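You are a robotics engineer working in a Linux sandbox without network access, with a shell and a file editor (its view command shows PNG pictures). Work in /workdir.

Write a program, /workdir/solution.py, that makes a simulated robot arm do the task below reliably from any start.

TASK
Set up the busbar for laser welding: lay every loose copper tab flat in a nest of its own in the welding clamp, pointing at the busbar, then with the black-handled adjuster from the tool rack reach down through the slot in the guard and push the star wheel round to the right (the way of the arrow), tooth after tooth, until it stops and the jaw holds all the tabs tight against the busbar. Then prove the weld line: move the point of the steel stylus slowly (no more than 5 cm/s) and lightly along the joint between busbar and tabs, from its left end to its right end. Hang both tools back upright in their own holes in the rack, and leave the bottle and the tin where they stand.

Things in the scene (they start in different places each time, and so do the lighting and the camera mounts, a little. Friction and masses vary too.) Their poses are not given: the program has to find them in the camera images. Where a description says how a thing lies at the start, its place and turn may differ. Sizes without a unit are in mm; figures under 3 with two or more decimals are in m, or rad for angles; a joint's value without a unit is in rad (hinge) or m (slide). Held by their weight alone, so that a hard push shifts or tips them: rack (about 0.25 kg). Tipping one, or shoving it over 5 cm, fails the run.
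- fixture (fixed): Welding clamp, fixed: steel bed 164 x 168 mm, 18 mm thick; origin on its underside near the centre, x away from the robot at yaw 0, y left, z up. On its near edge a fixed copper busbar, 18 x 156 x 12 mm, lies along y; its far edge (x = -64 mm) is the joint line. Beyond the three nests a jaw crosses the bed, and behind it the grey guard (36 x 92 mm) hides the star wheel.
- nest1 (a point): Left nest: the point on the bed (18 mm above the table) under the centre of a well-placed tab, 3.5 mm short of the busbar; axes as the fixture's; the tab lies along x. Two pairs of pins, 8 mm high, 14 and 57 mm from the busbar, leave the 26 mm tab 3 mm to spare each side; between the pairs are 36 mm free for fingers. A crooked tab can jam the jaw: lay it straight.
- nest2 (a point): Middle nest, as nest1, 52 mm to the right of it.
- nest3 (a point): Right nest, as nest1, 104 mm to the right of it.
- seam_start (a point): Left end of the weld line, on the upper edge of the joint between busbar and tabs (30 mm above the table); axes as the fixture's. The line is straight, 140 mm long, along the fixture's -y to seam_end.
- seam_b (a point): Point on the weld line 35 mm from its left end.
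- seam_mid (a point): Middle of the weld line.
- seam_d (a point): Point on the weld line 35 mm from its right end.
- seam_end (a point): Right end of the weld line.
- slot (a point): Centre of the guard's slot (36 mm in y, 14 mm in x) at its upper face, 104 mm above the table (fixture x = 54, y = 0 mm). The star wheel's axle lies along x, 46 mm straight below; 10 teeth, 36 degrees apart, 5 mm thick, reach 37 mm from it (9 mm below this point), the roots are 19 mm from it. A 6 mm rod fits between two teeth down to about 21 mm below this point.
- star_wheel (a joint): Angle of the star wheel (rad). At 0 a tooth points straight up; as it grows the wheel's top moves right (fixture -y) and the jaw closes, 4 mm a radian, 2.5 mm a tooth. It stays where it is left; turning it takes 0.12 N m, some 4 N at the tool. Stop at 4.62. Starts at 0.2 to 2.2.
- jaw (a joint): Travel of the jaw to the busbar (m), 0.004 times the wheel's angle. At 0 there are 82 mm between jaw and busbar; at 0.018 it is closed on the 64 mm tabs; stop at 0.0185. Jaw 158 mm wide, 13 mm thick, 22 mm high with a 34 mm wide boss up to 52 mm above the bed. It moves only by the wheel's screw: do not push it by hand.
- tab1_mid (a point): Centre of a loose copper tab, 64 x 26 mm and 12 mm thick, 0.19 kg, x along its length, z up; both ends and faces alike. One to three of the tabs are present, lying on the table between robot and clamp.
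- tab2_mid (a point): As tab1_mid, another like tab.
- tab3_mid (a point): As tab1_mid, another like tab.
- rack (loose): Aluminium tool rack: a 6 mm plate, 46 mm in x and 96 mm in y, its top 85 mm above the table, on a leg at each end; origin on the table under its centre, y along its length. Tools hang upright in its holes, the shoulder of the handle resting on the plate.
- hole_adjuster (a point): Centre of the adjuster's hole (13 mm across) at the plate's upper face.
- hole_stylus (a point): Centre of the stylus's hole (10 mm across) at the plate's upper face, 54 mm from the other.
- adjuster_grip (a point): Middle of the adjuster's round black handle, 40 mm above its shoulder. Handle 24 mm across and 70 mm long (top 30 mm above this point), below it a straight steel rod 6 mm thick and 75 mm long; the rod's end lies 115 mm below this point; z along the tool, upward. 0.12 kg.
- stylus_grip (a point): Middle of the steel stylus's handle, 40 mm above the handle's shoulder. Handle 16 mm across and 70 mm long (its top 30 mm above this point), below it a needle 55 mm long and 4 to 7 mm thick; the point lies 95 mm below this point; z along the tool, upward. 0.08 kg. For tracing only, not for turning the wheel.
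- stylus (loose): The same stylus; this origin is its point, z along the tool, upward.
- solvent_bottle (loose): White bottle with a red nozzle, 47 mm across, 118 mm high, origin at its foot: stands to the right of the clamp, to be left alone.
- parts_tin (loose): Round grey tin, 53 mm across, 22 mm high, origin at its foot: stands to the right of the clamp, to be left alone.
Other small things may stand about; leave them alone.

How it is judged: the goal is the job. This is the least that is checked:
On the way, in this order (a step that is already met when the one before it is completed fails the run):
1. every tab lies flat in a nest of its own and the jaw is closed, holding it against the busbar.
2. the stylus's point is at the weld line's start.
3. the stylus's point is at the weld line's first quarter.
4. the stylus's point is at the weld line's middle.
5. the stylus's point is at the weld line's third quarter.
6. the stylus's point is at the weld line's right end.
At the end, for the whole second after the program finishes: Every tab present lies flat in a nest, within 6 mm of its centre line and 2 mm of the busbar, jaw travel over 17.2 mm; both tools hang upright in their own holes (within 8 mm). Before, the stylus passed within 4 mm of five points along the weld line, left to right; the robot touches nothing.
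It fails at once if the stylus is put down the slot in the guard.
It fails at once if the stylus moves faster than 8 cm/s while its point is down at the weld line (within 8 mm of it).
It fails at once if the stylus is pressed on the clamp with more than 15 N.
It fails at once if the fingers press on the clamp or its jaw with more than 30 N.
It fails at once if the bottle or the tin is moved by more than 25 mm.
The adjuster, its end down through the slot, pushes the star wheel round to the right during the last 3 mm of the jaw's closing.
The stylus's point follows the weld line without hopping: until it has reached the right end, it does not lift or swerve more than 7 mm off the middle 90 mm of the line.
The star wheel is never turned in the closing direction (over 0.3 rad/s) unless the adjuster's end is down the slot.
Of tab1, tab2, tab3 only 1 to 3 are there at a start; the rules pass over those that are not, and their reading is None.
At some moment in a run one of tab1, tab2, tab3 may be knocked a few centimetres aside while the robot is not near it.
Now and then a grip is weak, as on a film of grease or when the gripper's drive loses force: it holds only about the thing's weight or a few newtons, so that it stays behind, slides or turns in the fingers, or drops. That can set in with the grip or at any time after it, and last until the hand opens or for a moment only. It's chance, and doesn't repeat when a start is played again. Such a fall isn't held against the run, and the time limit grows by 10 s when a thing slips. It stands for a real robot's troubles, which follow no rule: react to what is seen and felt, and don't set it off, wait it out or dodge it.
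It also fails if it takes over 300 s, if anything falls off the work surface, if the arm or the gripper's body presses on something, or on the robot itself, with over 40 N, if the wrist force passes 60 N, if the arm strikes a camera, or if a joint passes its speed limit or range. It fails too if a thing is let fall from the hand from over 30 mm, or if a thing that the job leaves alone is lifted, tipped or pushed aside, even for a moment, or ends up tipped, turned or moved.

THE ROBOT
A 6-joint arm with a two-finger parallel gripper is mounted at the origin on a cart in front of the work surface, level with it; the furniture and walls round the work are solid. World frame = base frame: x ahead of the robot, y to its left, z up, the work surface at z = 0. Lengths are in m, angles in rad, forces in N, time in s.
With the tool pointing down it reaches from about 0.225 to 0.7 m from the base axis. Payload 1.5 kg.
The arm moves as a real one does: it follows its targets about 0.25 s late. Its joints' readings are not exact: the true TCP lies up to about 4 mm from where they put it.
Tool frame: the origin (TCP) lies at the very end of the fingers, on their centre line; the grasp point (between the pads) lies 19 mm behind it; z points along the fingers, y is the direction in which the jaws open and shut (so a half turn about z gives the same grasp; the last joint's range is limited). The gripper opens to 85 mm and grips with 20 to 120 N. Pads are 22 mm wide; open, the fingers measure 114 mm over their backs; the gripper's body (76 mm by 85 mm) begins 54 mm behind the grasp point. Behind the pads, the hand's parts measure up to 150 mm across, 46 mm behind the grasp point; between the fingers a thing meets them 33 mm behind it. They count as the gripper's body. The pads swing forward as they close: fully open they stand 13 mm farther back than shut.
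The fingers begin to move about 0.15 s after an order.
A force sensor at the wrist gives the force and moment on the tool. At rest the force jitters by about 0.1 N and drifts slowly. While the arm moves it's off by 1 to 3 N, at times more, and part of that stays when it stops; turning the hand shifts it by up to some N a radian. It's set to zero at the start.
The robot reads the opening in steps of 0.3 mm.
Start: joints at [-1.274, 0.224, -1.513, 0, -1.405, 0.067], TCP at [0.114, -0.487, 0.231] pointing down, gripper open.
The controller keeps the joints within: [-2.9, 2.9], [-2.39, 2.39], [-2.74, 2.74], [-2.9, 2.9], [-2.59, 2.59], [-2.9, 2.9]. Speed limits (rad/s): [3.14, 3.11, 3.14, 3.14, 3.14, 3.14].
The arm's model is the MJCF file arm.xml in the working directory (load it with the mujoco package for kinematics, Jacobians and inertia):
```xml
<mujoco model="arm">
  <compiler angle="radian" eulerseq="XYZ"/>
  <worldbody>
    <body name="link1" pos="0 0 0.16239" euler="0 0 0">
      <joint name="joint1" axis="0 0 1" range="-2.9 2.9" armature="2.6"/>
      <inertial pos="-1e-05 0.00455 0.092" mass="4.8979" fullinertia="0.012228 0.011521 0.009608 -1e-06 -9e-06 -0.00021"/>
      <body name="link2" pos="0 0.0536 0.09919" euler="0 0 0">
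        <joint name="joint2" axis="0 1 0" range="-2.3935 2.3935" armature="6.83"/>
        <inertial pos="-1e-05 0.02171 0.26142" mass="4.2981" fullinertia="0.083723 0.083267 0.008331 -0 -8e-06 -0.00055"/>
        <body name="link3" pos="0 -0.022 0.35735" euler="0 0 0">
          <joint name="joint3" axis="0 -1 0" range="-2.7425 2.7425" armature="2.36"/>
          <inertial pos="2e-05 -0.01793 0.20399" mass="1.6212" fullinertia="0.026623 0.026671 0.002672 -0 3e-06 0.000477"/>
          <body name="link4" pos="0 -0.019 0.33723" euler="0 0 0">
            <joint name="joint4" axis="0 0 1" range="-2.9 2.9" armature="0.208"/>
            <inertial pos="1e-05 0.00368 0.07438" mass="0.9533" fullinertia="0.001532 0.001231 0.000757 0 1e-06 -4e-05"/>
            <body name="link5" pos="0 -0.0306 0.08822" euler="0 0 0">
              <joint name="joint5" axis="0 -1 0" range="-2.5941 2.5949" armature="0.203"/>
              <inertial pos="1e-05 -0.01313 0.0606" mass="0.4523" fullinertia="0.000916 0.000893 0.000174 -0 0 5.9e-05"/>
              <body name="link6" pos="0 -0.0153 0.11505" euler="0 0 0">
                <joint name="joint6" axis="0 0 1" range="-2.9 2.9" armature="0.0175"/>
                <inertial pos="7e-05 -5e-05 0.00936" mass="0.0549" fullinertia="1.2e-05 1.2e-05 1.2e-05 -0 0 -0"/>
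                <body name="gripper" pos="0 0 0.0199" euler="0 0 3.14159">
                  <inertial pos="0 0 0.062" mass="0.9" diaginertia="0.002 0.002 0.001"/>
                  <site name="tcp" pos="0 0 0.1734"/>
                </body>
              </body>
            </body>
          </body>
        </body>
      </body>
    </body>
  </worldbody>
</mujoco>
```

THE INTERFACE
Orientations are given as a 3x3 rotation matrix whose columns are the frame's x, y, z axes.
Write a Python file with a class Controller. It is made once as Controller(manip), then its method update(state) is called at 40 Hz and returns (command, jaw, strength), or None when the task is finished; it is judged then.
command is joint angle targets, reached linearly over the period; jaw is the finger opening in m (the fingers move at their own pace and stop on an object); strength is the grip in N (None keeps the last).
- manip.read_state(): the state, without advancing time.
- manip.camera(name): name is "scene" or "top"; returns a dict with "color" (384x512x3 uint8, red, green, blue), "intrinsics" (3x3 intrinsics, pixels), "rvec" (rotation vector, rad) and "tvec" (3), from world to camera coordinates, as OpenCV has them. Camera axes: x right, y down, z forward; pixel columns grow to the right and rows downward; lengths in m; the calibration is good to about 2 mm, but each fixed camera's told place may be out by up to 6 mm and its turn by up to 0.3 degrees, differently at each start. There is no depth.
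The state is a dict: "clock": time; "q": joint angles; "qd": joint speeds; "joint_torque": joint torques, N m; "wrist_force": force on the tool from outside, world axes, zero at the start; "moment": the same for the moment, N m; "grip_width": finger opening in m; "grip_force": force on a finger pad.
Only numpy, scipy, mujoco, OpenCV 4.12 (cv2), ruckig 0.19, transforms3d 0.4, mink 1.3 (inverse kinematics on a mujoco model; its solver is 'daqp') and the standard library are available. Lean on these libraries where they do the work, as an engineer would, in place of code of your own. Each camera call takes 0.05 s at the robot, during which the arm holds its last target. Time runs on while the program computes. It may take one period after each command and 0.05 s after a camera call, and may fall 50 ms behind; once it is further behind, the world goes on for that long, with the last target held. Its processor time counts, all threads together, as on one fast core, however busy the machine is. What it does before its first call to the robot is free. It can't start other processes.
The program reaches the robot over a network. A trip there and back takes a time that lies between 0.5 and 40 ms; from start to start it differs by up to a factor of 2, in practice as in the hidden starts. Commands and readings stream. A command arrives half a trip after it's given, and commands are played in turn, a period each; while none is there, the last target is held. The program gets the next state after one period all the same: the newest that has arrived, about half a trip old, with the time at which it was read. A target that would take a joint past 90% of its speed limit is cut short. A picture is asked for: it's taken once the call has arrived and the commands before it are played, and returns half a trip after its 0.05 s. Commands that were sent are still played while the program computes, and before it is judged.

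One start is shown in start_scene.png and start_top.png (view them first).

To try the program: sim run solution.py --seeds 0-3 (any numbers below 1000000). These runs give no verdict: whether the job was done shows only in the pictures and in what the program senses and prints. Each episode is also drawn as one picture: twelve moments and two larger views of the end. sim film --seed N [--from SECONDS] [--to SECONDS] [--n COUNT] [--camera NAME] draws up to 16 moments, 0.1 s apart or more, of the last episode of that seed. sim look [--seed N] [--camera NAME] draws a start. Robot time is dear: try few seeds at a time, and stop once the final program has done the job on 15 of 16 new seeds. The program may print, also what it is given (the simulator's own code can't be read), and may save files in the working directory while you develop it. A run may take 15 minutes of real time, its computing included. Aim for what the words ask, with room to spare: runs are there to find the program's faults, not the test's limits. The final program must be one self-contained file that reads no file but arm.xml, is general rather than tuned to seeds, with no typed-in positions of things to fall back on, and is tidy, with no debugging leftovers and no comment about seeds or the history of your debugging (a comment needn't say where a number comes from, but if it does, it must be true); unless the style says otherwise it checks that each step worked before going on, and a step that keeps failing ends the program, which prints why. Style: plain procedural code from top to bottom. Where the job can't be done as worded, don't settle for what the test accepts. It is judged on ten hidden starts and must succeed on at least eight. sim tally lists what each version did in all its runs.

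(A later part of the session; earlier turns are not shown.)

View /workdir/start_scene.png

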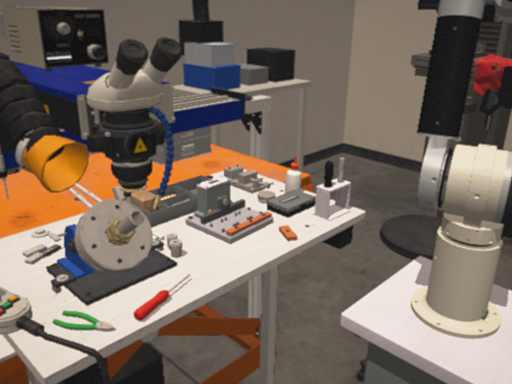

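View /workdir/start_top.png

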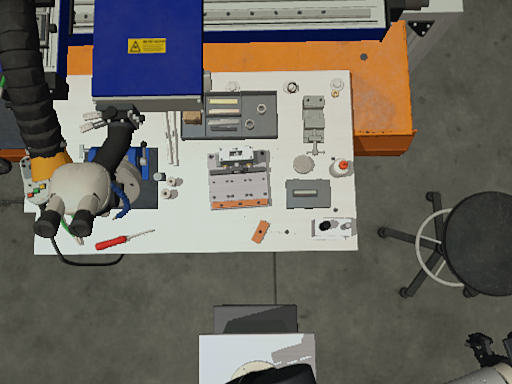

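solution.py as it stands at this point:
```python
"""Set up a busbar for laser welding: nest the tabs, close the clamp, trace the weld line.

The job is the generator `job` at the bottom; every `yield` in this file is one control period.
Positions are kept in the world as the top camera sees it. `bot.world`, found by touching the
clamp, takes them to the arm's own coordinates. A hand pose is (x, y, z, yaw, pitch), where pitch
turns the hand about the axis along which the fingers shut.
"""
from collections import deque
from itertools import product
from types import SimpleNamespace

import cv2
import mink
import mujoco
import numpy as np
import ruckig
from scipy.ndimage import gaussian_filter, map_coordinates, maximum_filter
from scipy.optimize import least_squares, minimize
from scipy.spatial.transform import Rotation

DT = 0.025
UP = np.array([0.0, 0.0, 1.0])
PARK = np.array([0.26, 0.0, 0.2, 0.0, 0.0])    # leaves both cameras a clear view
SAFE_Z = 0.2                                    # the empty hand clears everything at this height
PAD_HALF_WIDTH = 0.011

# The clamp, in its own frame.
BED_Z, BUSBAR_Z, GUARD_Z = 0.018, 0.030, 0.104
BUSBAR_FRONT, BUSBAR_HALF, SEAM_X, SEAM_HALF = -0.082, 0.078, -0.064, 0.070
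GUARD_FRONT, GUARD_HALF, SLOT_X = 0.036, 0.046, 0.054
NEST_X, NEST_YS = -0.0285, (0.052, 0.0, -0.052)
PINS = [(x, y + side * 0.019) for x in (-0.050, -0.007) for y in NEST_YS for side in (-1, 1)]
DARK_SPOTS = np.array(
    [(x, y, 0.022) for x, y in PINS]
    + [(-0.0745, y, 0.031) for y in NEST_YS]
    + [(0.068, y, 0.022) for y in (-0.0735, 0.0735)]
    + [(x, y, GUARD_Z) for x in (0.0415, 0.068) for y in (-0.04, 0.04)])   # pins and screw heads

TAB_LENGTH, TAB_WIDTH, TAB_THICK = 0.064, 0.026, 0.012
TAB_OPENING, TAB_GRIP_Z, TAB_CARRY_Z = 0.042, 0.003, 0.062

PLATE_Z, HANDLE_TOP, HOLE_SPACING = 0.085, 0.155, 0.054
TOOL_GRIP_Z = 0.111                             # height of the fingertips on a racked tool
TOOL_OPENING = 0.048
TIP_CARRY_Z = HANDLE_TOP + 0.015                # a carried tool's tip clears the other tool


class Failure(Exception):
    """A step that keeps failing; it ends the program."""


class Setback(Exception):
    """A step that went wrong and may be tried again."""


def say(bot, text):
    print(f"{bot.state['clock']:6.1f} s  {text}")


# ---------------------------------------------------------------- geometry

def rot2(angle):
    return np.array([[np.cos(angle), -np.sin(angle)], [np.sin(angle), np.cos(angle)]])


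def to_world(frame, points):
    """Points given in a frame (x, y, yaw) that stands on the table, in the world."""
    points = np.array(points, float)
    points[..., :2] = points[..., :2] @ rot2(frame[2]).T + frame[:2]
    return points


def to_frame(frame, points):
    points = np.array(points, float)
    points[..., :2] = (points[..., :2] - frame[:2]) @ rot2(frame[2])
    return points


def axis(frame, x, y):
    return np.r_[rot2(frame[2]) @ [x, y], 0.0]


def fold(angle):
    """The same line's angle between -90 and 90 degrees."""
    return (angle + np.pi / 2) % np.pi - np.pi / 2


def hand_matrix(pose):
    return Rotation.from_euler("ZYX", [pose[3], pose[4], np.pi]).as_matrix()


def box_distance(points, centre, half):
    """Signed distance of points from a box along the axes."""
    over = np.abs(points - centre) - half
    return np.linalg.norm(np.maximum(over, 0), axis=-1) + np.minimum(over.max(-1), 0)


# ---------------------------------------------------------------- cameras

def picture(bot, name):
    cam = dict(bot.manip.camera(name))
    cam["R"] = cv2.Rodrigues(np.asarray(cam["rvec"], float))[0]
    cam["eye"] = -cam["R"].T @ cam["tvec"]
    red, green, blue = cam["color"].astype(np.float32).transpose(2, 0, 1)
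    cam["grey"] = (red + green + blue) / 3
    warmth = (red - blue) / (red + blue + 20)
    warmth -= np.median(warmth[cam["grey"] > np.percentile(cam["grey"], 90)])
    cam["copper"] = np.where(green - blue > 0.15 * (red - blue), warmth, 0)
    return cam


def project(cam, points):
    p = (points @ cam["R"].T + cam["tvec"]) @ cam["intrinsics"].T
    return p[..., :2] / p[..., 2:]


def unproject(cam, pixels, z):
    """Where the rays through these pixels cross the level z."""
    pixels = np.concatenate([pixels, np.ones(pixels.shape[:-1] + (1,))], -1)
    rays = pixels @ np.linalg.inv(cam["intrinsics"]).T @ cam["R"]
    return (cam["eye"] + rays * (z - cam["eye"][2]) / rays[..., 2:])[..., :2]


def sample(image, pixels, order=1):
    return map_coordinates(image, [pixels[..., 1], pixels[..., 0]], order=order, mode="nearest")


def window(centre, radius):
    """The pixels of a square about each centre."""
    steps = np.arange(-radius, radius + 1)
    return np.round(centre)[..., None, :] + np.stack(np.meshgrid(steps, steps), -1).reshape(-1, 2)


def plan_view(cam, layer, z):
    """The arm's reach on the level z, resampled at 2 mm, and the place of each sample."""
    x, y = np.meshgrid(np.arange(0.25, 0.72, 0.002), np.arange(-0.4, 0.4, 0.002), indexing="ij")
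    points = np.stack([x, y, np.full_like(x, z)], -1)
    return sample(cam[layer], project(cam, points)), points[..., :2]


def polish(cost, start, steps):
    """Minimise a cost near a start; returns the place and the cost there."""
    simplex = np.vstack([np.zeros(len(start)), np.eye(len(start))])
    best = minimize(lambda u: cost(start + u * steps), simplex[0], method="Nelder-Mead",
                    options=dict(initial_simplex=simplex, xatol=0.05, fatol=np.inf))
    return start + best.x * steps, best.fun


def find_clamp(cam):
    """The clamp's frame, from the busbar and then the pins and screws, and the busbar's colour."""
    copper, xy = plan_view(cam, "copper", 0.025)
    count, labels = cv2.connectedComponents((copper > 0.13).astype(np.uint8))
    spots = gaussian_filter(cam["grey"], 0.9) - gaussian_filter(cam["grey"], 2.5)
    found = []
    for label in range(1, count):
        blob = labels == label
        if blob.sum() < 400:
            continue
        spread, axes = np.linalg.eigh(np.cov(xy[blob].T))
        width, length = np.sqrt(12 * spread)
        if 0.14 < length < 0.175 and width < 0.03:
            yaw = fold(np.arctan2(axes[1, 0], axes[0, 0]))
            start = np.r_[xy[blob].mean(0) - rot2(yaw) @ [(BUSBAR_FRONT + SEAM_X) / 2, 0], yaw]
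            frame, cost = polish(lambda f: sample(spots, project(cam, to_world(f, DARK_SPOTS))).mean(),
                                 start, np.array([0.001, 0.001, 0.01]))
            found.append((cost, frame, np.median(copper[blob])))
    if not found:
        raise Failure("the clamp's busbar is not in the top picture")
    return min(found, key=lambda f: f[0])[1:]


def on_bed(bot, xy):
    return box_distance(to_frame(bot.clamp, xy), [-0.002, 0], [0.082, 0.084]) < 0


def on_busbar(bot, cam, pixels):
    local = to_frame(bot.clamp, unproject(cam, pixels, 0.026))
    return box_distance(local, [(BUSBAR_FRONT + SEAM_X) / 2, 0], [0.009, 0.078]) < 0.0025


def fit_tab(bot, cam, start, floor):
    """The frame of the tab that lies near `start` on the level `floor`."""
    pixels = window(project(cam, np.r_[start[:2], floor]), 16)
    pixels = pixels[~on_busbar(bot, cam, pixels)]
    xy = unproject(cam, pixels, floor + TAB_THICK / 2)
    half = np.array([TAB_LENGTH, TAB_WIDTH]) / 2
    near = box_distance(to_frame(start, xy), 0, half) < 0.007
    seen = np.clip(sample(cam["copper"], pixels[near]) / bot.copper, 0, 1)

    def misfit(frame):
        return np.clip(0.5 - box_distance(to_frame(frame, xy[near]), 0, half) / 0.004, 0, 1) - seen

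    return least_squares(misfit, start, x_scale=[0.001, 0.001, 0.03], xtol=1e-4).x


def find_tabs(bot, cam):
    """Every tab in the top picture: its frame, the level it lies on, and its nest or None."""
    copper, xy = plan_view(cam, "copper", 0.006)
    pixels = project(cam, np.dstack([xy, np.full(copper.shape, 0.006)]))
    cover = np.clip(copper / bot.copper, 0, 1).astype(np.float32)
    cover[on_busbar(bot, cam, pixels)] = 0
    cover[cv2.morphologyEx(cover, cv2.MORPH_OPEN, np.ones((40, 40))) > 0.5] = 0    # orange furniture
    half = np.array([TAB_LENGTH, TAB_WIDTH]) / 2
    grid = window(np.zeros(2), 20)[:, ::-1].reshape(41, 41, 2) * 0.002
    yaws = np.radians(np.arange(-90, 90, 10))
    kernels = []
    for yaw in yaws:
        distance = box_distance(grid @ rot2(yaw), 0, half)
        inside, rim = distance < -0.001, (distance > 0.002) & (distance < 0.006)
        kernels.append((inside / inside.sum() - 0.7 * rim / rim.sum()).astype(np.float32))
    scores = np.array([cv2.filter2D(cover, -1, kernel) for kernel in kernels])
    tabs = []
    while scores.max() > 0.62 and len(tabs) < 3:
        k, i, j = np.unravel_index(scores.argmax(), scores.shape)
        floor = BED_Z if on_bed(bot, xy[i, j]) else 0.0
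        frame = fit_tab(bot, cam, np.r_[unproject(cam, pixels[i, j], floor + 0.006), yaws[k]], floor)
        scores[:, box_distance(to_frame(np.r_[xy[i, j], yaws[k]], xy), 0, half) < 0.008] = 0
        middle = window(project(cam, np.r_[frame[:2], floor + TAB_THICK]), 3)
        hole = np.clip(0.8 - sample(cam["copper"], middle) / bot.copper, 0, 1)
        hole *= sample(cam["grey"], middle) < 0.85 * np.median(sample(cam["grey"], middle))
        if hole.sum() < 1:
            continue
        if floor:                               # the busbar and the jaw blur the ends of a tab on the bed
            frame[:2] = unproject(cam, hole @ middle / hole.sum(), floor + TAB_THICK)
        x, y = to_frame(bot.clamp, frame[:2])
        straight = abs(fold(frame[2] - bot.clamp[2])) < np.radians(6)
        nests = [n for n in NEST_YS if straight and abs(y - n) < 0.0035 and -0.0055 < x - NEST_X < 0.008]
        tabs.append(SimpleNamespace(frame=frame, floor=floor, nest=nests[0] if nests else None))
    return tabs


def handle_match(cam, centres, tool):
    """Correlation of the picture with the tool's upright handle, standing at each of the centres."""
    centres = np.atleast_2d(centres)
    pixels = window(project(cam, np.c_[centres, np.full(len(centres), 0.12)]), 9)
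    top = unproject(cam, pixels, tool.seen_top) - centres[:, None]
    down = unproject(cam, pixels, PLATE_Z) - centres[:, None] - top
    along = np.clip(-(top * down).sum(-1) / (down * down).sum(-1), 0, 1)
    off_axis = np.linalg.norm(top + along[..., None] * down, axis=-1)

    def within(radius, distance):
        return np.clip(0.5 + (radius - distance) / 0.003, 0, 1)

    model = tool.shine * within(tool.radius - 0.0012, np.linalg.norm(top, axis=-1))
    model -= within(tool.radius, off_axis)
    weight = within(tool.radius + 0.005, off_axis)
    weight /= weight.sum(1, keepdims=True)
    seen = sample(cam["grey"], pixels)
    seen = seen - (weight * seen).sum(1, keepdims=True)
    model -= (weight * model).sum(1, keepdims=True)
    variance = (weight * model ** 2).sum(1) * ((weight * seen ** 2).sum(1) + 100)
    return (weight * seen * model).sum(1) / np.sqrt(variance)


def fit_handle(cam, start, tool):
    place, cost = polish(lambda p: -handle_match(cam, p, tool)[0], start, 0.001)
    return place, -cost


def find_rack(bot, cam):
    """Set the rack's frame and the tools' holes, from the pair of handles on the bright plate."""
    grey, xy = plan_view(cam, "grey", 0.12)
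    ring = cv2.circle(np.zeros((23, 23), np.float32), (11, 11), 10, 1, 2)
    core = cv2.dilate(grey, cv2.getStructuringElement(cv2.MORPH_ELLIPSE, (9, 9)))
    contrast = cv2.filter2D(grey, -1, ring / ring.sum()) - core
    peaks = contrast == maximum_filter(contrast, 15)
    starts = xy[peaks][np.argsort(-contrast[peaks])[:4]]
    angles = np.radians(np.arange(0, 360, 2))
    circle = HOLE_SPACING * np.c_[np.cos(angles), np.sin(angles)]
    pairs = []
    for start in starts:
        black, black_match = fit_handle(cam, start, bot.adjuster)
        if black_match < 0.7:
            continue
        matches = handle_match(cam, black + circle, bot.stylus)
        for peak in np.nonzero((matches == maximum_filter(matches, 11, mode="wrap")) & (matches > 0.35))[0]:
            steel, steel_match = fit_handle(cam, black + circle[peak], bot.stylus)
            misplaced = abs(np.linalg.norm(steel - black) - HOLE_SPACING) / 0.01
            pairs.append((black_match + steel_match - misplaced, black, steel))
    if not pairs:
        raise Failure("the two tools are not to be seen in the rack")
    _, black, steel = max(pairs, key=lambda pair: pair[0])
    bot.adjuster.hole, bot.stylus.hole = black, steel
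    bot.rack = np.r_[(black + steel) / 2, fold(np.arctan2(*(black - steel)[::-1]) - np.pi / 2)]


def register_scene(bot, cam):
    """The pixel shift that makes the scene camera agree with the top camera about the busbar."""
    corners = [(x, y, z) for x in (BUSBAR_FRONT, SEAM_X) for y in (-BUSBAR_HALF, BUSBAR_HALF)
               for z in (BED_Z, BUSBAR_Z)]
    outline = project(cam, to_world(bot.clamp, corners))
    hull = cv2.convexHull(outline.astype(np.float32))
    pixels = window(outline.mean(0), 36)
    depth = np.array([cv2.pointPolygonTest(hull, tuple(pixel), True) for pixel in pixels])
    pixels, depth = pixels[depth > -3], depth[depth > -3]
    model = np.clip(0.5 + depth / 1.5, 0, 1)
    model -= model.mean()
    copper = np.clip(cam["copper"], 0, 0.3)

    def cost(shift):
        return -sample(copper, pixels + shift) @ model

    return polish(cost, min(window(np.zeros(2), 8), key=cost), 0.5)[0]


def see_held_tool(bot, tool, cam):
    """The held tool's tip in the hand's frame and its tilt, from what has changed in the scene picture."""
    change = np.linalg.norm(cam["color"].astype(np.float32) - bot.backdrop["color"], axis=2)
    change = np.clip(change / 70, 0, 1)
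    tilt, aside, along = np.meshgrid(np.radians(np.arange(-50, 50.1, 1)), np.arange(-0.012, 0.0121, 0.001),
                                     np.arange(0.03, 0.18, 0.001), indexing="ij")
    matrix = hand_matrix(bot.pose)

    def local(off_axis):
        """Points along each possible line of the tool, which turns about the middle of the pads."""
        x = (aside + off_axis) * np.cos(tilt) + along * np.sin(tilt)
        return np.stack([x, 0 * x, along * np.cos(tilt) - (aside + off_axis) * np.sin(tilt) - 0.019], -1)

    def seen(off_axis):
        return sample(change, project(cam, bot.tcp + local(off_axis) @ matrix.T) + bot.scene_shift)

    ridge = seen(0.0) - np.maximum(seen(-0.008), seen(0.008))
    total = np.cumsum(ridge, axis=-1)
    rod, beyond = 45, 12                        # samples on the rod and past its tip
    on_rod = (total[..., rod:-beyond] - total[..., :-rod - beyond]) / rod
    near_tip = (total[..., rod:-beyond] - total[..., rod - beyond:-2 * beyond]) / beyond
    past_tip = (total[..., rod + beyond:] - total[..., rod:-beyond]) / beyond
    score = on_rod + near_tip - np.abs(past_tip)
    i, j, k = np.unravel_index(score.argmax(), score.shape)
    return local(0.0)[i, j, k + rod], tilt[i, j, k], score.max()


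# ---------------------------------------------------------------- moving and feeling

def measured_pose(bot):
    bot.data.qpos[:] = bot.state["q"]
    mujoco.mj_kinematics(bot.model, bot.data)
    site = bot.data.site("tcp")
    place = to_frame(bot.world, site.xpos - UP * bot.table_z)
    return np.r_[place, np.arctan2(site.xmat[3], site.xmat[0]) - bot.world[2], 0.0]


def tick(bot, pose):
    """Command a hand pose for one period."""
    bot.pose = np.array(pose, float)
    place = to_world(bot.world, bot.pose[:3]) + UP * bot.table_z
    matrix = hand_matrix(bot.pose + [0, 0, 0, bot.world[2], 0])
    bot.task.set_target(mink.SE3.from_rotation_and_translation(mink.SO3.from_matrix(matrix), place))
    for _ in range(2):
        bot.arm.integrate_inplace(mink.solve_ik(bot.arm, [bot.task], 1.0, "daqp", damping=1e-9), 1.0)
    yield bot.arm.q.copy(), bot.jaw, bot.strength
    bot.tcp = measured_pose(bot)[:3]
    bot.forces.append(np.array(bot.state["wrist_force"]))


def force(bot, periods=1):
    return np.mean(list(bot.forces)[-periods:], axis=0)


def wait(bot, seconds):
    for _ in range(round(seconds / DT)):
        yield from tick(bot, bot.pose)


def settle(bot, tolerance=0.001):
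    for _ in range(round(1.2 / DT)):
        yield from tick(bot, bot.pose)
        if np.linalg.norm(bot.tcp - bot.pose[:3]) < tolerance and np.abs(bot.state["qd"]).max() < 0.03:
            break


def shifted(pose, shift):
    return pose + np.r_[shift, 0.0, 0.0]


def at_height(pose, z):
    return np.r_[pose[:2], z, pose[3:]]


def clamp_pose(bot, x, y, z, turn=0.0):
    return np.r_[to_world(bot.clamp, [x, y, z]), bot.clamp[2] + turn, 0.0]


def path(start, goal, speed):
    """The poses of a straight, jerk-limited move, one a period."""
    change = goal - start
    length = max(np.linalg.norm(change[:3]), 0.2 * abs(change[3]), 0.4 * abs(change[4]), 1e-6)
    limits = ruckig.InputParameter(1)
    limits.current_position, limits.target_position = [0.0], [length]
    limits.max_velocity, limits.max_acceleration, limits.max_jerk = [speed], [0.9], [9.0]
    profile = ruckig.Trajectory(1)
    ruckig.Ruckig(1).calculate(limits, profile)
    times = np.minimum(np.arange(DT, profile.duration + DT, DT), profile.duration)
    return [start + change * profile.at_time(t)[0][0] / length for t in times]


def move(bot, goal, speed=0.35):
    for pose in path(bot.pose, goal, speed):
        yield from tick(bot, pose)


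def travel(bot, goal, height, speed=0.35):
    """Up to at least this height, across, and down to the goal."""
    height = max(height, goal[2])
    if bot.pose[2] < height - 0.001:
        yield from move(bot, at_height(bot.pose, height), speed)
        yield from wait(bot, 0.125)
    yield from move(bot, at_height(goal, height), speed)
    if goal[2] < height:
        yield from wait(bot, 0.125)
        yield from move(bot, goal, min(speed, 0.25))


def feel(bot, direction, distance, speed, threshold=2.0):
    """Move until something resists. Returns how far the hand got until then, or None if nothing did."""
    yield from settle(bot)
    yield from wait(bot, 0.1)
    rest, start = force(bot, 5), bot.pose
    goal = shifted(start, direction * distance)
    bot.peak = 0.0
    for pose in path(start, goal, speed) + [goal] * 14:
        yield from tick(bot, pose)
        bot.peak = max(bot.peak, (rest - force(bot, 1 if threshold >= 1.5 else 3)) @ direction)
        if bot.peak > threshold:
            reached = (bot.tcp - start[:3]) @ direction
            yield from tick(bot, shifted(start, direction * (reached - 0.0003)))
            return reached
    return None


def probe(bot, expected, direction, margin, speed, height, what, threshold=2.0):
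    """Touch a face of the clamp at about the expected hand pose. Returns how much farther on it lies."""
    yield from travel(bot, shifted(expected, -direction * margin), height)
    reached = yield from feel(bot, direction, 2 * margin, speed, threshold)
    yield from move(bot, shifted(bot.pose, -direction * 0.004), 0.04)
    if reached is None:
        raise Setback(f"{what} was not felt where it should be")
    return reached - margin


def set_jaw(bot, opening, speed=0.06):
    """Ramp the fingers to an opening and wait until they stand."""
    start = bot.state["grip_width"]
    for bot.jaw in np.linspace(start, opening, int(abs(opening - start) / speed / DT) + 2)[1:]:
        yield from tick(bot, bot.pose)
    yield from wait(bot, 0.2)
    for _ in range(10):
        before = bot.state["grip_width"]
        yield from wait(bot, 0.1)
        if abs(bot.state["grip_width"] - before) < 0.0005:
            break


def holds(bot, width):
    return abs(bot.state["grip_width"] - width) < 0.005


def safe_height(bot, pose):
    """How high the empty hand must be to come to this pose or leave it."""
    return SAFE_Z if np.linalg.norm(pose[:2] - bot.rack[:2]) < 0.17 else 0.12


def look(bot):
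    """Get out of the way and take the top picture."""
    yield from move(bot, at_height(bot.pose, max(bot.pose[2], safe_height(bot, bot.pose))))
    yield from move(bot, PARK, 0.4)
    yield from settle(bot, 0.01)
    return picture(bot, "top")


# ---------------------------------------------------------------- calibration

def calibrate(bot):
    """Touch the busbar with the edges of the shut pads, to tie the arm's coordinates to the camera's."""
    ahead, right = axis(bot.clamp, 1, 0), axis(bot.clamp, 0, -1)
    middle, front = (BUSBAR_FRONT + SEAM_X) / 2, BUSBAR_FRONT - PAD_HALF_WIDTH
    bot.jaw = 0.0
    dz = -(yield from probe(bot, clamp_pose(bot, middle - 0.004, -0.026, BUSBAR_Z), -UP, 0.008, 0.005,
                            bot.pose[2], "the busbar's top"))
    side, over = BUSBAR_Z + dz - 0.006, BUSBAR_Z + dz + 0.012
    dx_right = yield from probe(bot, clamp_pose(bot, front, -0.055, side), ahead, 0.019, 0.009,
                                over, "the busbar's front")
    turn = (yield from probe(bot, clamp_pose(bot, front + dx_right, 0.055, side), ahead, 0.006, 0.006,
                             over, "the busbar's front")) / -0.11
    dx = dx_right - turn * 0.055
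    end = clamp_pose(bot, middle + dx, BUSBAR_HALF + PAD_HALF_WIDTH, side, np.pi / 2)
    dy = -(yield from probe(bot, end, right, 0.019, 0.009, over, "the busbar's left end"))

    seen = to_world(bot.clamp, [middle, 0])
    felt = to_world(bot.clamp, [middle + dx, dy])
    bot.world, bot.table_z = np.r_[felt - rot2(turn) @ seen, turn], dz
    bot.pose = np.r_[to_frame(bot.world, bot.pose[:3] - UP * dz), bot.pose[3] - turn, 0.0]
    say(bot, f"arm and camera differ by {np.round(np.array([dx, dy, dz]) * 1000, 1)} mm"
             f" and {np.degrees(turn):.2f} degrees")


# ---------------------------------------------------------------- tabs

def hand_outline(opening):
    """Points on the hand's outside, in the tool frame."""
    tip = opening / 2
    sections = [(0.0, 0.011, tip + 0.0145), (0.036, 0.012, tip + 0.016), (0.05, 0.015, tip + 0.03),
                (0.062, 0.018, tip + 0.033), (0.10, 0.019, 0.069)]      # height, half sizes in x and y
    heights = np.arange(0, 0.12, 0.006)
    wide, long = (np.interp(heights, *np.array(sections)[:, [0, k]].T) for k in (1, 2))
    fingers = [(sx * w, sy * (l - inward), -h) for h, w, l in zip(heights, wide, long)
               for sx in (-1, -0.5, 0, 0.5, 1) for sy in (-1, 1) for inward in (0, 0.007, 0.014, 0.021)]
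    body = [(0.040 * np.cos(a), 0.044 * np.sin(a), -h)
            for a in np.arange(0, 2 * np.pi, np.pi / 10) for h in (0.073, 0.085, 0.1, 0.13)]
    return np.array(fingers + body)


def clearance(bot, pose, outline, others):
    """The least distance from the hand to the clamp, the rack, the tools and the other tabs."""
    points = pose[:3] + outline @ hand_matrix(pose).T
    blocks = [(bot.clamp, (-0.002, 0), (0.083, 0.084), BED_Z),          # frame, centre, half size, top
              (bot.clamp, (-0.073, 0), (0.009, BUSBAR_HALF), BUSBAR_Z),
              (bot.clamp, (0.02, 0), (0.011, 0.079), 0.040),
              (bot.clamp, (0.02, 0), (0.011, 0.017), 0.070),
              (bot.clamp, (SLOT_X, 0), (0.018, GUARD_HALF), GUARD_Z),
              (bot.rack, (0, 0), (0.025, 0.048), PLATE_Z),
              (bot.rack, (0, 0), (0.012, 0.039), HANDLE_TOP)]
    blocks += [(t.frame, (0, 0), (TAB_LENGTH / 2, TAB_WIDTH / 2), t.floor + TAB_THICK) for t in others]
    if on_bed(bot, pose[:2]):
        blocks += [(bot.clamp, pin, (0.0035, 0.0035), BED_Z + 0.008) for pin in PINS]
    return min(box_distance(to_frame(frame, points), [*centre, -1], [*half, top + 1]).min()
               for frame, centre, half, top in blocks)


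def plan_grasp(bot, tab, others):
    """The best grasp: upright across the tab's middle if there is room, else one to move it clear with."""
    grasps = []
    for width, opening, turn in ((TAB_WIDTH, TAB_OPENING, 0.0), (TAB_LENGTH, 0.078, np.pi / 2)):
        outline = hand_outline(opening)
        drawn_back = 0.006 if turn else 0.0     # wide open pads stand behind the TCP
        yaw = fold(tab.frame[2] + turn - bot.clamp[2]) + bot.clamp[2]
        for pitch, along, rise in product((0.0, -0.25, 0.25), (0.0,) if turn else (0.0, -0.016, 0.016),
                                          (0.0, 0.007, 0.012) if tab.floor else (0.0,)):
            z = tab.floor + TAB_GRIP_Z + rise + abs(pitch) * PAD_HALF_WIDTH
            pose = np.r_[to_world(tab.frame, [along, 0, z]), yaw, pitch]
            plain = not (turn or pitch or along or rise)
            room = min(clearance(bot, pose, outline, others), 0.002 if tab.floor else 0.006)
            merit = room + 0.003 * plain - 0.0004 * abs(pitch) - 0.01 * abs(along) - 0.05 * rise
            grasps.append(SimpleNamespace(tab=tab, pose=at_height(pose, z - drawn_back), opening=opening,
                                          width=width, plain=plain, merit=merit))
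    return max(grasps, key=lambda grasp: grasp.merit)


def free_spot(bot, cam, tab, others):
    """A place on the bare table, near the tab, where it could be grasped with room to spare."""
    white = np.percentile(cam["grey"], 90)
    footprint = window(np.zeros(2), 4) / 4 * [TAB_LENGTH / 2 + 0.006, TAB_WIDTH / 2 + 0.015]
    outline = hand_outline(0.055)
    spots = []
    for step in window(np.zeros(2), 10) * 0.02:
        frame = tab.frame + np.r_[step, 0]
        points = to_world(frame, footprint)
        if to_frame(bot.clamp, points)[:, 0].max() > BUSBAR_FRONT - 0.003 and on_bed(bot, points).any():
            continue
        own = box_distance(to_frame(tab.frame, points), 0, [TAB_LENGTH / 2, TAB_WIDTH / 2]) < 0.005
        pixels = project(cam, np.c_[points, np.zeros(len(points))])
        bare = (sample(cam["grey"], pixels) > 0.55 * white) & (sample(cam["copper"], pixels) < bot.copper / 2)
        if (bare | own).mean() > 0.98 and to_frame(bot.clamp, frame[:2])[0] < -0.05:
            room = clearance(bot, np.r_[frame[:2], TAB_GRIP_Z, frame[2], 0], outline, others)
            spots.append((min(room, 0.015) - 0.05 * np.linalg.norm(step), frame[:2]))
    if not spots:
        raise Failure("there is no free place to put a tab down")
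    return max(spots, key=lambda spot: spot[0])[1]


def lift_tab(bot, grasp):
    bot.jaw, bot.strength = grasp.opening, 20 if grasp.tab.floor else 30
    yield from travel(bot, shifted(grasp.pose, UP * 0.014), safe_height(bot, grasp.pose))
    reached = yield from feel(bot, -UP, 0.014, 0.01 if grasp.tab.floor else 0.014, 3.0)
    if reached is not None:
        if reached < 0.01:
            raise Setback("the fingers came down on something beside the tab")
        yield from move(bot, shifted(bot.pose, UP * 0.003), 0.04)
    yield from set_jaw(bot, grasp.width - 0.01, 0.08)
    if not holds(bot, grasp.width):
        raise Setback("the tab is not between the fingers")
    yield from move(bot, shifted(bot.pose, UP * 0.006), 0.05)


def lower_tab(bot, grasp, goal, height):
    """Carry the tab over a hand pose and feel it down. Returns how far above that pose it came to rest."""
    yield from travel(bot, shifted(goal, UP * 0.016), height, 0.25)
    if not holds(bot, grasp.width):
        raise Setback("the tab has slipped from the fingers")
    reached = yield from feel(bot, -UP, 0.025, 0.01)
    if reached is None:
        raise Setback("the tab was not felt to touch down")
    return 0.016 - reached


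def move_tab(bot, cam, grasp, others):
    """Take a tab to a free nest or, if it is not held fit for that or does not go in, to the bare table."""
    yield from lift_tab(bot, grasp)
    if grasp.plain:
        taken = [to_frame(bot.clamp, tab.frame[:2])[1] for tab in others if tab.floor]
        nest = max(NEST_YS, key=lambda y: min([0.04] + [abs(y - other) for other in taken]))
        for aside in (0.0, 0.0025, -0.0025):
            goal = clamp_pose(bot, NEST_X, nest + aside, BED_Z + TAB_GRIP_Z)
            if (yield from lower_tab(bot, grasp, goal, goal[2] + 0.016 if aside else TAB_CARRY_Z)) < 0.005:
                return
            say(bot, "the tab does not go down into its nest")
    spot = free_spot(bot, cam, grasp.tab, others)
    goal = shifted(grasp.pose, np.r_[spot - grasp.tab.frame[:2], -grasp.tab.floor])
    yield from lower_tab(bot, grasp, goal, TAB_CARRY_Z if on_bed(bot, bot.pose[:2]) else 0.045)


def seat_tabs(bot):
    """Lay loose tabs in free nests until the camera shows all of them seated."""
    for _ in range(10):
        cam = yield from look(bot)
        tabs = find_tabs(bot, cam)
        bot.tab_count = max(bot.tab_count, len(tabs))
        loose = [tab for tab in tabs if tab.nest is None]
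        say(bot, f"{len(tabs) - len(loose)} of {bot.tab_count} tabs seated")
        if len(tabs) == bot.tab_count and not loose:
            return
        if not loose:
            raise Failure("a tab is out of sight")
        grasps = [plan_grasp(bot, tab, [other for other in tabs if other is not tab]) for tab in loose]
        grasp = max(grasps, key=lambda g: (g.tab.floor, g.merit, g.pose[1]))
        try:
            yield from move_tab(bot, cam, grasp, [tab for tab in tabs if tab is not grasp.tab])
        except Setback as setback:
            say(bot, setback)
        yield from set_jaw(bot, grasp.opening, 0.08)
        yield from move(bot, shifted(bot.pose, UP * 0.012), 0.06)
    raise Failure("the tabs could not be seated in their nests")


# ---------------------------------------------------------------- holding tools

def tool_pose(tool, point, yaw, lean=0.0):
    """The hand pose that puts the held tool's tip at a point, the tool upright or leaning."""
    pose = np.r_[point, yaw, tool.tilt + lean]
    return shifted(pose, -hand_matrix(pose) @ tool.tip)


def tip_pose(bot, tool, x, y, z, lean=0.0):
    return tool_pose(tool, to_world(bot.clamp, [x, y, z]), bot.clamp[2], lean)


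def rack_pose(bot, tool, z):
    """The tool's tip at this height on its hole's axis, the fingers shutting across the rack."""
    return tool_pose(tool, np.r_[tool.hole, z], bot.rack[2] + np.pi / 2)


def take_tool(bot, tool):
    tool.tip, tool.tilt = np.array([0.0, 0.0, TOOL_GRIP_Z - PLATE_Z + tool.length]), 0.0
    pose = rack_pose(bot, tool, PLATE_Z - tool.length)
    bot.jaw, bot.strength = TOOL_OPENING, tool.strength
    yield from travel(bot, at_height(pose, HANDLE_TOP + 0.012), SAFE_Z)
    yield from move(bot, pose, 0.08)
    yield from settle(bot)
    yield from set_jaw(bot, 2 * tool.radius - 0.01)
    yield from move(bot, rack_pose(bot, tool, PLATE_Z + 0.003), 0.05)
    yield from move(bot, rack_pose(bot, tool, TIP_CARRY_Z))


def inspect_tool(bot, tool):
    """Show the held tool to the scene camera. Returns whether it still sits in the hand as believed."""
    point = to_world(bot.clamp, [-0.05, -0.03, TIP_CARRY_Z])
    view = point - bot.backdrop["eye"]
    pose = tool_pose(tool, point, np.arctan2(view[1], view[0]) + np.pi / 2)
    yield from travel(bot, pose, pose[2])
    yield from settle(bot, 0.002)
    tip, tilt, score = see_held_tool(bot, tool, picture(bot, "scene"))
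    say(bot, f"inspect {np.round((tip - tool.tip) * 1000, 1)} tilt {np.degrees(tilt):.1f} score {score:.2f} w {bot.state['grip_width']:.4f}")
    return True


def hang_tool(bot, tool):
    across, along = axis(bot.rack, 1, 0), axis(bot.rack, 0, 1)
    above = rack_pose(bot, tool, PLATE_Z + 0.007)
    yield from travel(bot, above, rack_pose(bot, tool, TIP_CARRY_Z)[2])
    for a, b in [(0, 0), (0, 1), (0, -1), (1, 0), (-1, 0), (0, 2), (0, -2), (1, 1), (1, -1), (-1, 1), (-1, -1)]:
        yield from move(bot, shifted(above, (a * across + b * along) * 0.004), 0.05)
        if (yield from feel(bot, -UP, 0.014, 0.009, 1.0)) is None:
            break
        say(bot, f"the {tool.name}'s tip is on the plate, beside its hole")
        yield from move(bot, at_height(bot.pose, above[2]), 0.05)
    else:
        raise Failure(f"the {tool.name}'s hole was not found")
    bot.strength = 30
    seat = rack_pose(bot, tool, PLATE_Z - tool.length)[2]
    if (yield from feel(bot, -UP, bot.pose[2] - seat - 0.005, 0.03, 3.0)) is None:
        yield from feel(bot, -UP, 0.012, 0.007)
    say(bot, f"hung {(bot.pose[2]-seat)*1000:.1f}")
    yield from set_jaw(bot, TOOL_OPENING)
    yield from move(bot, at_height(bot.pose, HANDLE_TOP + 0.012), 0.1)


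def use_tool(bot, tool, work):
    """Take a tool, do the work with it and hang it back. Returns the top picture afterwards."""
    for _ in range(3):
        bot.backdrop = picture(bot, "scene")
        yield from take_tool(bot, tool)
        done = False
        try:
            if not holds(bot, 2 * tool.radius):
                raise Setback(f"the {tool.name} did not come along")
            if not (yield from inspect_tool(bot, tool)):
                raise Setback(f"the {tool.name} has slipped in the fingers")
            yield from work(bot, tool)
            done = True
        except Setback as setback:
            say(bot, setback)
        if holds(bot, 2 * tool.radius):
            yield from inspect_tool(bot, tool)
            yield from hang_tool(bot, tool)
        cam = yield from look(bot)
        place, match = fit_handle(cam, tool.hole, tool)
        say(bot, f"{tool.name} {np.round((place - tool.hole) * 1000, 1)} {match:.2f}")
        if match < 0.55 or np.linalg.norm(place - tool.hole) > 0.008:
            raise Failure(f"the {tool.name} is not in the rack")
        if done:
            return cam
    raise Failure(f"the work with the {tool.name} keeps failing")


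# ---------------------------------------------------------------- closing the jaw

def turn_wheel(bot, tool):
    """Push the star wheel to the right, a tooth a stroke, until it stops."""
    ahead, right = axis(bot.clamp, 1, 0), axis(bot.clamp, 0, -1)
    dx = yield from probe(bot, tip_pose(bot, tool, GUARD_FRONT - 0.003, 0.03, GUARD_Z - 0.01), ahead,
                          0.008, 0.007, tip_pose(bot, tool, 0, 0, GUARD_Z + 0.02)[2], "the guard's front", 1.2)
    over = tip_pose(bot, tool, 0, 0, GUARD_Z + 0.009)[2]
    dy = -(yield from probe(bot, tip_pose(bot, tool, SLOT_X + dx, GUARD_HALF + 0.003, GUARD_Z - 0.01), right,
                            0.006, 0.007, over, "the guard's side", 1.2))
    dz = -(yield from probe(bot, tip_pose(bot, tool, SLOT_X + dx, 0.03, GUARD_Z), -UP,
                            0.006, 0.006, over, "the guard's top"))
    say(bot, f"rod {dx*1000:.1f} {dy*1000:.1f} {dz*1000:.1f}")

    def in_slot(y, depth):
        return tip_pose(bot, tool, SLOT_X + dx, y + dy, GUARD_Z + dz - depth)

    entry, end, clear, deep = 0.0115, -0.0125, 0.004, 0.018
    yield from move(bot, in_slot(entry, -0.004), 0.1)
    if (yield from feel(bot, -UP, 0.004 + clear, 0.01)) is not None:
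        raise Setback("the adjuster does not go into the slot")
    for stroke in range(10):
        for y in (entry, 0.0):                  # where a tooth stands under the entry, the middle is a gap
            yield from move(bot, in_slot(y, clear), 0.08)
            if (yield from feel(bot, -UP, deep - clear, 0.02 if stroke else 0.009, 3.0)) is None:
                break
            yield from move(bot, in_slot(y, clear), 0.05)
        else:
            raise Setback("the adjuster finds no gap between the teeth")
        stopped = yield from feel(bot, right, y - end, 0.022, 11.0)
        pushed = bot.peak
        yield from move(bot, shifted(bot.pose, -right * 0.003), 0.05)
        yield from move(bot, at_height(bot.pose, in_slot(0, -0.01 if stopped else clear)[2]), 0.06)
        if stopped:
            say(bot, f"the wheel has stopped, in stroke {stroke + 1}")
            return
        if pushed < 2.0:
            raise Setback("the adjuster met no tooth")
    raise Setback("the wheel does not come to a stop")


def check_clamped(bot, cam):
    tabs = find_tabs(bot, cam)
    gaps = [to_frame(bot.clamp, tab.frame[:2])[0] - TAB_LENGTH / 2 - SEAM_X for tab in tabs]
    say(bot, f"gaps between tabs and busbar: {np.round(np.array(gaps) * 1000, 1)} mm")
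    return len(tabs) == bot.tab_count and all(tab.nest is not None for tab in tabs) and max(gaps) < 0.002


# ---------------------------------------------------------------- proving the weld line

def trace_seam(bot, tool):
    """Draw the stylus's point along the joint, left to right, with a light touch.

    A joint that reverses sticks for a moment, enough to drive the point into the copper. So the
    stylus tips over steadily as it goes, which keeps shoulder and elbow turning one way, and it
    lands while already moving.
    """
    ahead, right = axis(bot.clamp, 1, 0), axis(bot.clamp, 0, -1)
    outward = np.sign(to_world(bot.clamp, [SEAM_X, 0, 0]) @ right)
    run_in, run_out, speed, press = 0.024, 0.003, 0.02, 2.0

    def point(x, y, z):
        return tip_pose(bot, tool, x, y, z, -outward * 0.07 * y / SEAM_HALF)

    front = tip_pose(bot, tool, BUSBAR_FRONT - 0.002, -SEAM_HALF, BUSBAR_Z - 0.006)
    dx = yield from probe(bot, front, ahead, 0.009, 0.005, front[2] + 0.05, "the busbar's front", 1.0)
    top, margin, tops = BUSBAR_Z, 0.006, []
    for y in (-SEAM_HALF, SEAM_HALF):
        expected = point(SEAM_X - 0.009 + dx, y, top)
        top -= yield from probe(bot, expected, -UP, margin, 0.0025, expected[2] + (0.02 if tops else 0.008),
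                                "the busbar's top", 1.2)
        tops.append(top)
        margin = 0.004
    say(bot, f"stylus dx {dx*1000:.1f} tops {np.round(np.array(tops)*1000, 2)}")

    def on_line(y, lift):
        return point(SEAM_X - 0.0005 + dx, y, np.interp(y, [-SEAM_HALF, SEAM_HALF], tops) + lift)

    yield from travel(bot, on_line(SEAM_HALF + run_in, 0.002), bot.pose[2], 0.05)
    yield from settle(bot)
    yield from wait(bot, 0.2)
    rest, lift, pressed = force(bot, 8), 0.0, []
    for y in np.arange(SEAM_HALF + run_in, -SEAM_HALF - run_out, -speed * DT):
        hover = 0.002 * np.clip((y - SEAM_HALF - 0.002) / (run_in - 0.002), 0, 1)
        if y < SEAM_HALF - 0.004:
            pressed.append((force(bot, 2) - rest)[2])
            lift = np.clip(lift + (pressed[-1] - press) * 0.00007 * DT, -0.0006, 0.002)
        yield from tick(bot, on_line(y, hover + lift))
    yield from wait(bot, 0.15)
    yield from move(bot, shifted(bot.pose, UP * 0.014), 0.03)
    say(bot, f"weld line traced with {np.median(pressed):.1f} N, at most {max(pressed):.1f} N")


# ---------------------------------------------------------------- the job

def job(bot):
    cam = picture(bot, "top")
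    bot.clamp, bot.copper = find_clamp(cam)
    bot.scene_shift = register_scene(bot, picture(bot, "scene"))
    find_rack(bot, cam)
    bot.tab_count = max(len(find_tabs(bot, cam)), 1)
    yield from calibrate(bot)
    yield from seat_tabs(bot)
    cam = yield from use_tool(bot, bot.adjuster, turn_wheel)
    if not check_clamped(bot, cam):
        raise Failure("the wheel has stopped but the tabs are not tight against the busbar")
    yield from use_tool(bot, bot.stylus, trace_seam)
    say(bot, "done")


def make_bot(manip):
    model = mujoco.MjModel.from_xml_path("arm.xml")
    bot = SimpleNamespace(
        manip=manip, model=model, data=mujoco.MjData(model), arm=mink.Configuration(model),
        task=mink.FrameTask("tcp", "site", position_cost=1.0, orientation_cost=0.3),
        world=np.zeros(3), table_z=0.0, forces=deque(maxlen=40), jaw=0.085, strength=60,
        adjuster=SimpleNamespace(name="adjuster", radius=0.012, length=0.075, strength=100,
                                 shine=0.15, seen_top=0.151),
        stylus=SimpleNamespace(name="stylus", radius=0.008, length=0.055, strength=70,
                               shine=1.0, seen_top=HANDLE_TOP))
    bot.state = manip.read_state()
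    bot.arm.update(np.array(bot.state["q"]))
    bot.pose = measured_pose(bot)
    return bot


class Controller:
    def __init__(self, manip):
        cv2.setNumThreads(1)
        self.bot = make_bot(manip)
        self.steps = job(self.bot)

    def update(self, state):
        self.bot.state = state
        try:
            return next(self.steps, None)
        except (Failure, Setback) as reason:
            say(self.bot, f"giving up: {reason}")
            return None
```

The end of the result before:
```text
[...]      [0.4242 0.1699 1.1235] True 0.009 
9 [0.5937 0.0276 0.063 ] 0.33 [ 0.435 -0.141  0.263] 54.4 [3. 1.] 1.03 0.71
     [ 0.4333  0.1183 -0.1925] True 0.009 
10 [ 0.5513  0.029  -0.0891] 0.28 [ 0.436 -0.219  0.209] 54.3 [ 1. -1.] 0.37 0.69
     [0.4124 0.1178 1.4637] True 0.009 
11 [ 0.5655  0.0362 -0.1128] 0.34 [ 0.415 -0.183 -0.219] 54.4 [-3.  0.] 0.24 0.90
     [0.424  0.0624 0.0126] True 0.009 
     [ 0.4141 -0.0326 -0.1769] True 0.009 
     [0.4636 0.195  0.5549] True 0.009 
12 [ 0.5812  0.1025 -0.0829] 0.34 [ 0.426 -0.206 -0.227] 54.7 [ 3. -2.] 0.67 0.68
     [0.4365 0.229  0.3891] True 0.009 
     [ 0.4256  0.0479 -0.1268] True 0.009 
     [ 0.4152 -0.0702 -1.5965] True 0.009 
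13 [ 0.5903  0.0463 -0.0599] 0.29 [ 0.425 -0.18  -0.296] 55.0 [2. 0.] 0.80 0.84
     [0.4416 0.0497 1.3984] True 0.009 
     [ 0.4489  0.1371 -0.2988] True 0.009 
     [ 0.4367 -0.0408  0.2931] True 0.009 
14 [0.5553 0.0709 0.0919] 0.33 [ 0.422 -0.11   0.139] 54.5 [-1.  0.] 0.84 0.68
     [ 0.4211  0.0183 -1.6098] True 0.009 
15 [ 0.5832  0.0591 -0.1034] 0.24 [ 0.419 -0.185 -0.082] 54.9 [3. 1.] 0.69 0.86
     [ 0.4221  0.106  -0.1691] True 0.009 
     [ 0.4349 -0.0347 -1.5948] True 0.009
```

```bash
cd /workdir; python - <<'E'
s=open('solution.py').read()
s=s.replace('''    def cost(shift):
        return -sample(copper, pixels + shift) @ model

    return polish(cost, min(window(np.zeros(2), 8), key=cost), 0.5)[0]
''','''    def cost(shift, order=1):
        return -sample(copper, pixels + shift, order) @ model

    return polish(lambda shift: cost(shift, 3), min(window(np.zeros(2), 8), key=cost), 0.5)[0]
''')
open('solution.py','w').write(s)
E
cat solution.py dev/wrap.py > dev/run.py; time sim run dev/run.py --seeds 0-3
```

```text
seed 0: stopped at 17.81 s: the arm or the gripper's body pressed on something with over 40 N (arm wrist1 on laser_head_c23) (17.81 s, 0.98 s of it while the program computed)
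  peaks (forces smoothed over 0.04 s; joint_speed as a share of its limit): {'wrist_N': 7.0, 'joint_speed': 0.51}
  printed:
       0.0 s     [([-134.3, -158.2], 8.6), ([-152.4, -49.1], -6.4), ([-176.5, 60.8], 69.1)]
seed 1: ran (179.01 s, 3.42 s of it while the program computed)
  peaks (forces smoothed over 0.04 s; joint_speed as a share of its limit): {'wrist_N': 15.8, 'joint_speed': 0.78}
  printed:
       0.0 s     [([-159.4, -33.5], -14.3), ([-170.3, -96.5], -13.9), ([-155.4, 126.6], 88.4)]
      22.6 s  arm and camera differ by [ 3.6 -5.6 -0.5] mm and 0.27 degrees
      25.1 s     [([-159.4, -33.5], -14.3), ([-170.3, -96.5], -13.9), ([-155.4, 126.6], 88.4)]
      25.1 s  0 of 3 tabs seated
      39.6 s     [([-159.4, -33.5], -14.3), ([-170.3, -96.5], -13.9), ([-28.1, 50.7], -0.1)]
      39.6 s  1 of 3 tabs seated
      52.9 s     [([-28.8, -0.1], -0.2), ([-28.1, 50.7], -0.2), ([-201.4, -33.8], -23.2)]
      52.9 s  2 of 3 tabs seated
      66.2 s     [([-28.7, -52.0], -0.1), ([-28.8, -0.0], -0.2), ([-28.2, 50.7], -0.2)]
      66.2 s  3 of 3 tabs seated
      74.6 s  inspect [-2.1 -0.   3. ] tilt -1.0 score 1.49 w 0.0221
      86.1 s  rod 1.5 0.3 0.3
     115.0 s  the wheel has stopped, in stroke 6
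     117.2 s  inspect [-2.1 -0.   2. ] tilt -1.0 score 1.52 w 0.0221
     126.0 s  hung 0.6
     129.8 s  adjuster [-0.  -0.4] 0.90
     129.8 s     [([-31.7, -52.8], 0.1), ([-31.4, -0.4], -0.2), ([-31.2, 51.3], -0.4)]
     129.8 s  gaps between tabs and busbar: [0.3 0.6 0.8] mm
     138.2 s  inspect [-1.3 -0.  -3. ] tilt 1.0 score 1.34 w 0.0142
     152.6 s  stylus dx 0.2 tops [30.11 30.18]
     163.1 s  weld line traced with 1.9 N, at most 3.3 N
     165.4 s  inspect [ 0.  0. -3.] tilt 0.0 score 1.32 w 0.0142
     173.7 s  hung 0.4
     177.7 s  stylus [ 0.6 -0. ] 0.82
     177.7 s  done
    /workdir/data/r791_807.pkl
seed 2: ran (146.33 s, 3.03 s of it while the program computed)
  peaks (forces smoothed over 0.04 s; joint_speed as a share of its limit): {'wrist_N': 33.79, 'joint_speed': 0.77}
  printed:
       0.0 s     [([-126.6, 155.2], 28.3)]
      21.2 s  arm and camera differ by [-5.1  1.2 -0.4] mm and 0.24 degrees
      23.7 s     [([-126.6, 155.2], 28.3)]
      23.7 s  0 of 1 tabs seated
      37.2 s     [([-29.3, 52.9], 0.4)]
      37.2 s  1 of 1 tabs seated
      45.4 s  inspect [0. 0. 2.] tilt 0.0 score 1.56 w 0.0221
      56.6 s  rod -0.3 0.3 0.3
      85.1 s  the wheel has stopped, in stroke 6
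      87.3 s  inspect [-0.1 -0.   1. ] tilt -1.0 score 1.43 w 0.0221
      95.4 s  hung 3.4
      99.0 s  adjuster [-0. -0.] 0.89
      99.0 s     [([-31.4, 50.0], 0.0)]
      99.0 s  gaps between tabs and busbar: [0.6] mm
     107.3 s  inspect [ 0.  0. 11.] tilt 0.0 score 1.37 w 0.0142
     121.4 s  stylus dx -4.0 tops [30.91 41.83]
     131.9 s  weld line traced with 8.5 N, at most 19.0 N
     134.3 s  inspect [-0.8 -0.  10.1] tilt -3.0 score 1.33 w 0.0142
     141.2 s  hung 12.9
     145.0 s  stylus [-0.1 -0.1] 0.66
     145.0 s  done
    /workdir/data/r559_292.pkl
seed 3: ran (153.17 s, 4.53 s of it while the program computed)
  peaks (forces smoothed over 0.04 s; joint_speed as a share of its limit): {'wrist_N': 15.38, 'joint_speed': 0.79}
  printed:
       0.0 s     [([-39.1, 138.0], 28.8)]
      20.9 s  arm and camera differ by [-0.1  7.1 -0.4] mm and 0.30 degrees
      23.5 s     [([-39.1, 138.0], 28.8)]
      23.5 s  0 of 1 tabs seated
      36.5 s     [([-28.4, 52.3], -0.2)]
      36.5 s  1 of 1 tabs seated
      44.8 s  inspect [-2.2 -0.   1. ] tilt -2.0 score 1.50 w 0.0221
      56.2 s  rod 0.6 0.4 0.3
      88.3 s  the wheel has stopped, in stroke 6
      90.4 s  inspect [-0.8 -0.   1.1] tilt 2.0 score 1.52 w 0.0221
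      99.5 s  hung 0.6
     103.3 s  adjuster [ 1.1 -0.4] 0.90
     103.3 s     [([-31.4, 51.9], 0.5)]
     103.3 s  gaps between tabs and busbar: [0.6] mm
     111.6 s  inspect [-2.5 -0.  -1. ] tilt -2.0 score 1.17 w 0.0142
     126.0 s  stylus dx 0.5 tops [30.16 30.13]
     136.8 s  weld line traced with 2.0 N, at most 2.7 N
     139.1 s  inspect [-0.5 -0.   1.1] tilt 2.0 score 1.31 w 0.0142
     147.8 s  hung 0.5
     151.8 s  stylus [ 1.5 -0. ] 0.75
     151.8 s  done
    /workdir/data/r877_266.pkl
seed 0 drawn, picture: /workdir/pics/film_26_0.png
seed 1 drawn, picture: /workdir/pics/film_26_1.png
seed 2 drawn, picture: /workdir/pics/film_26_2.png
seed 3 drawn, picture: /workdir/pics/film_26_3.png
4 run

real	9m20.813s
user	0m0.089s
sys	0m0.016s
```

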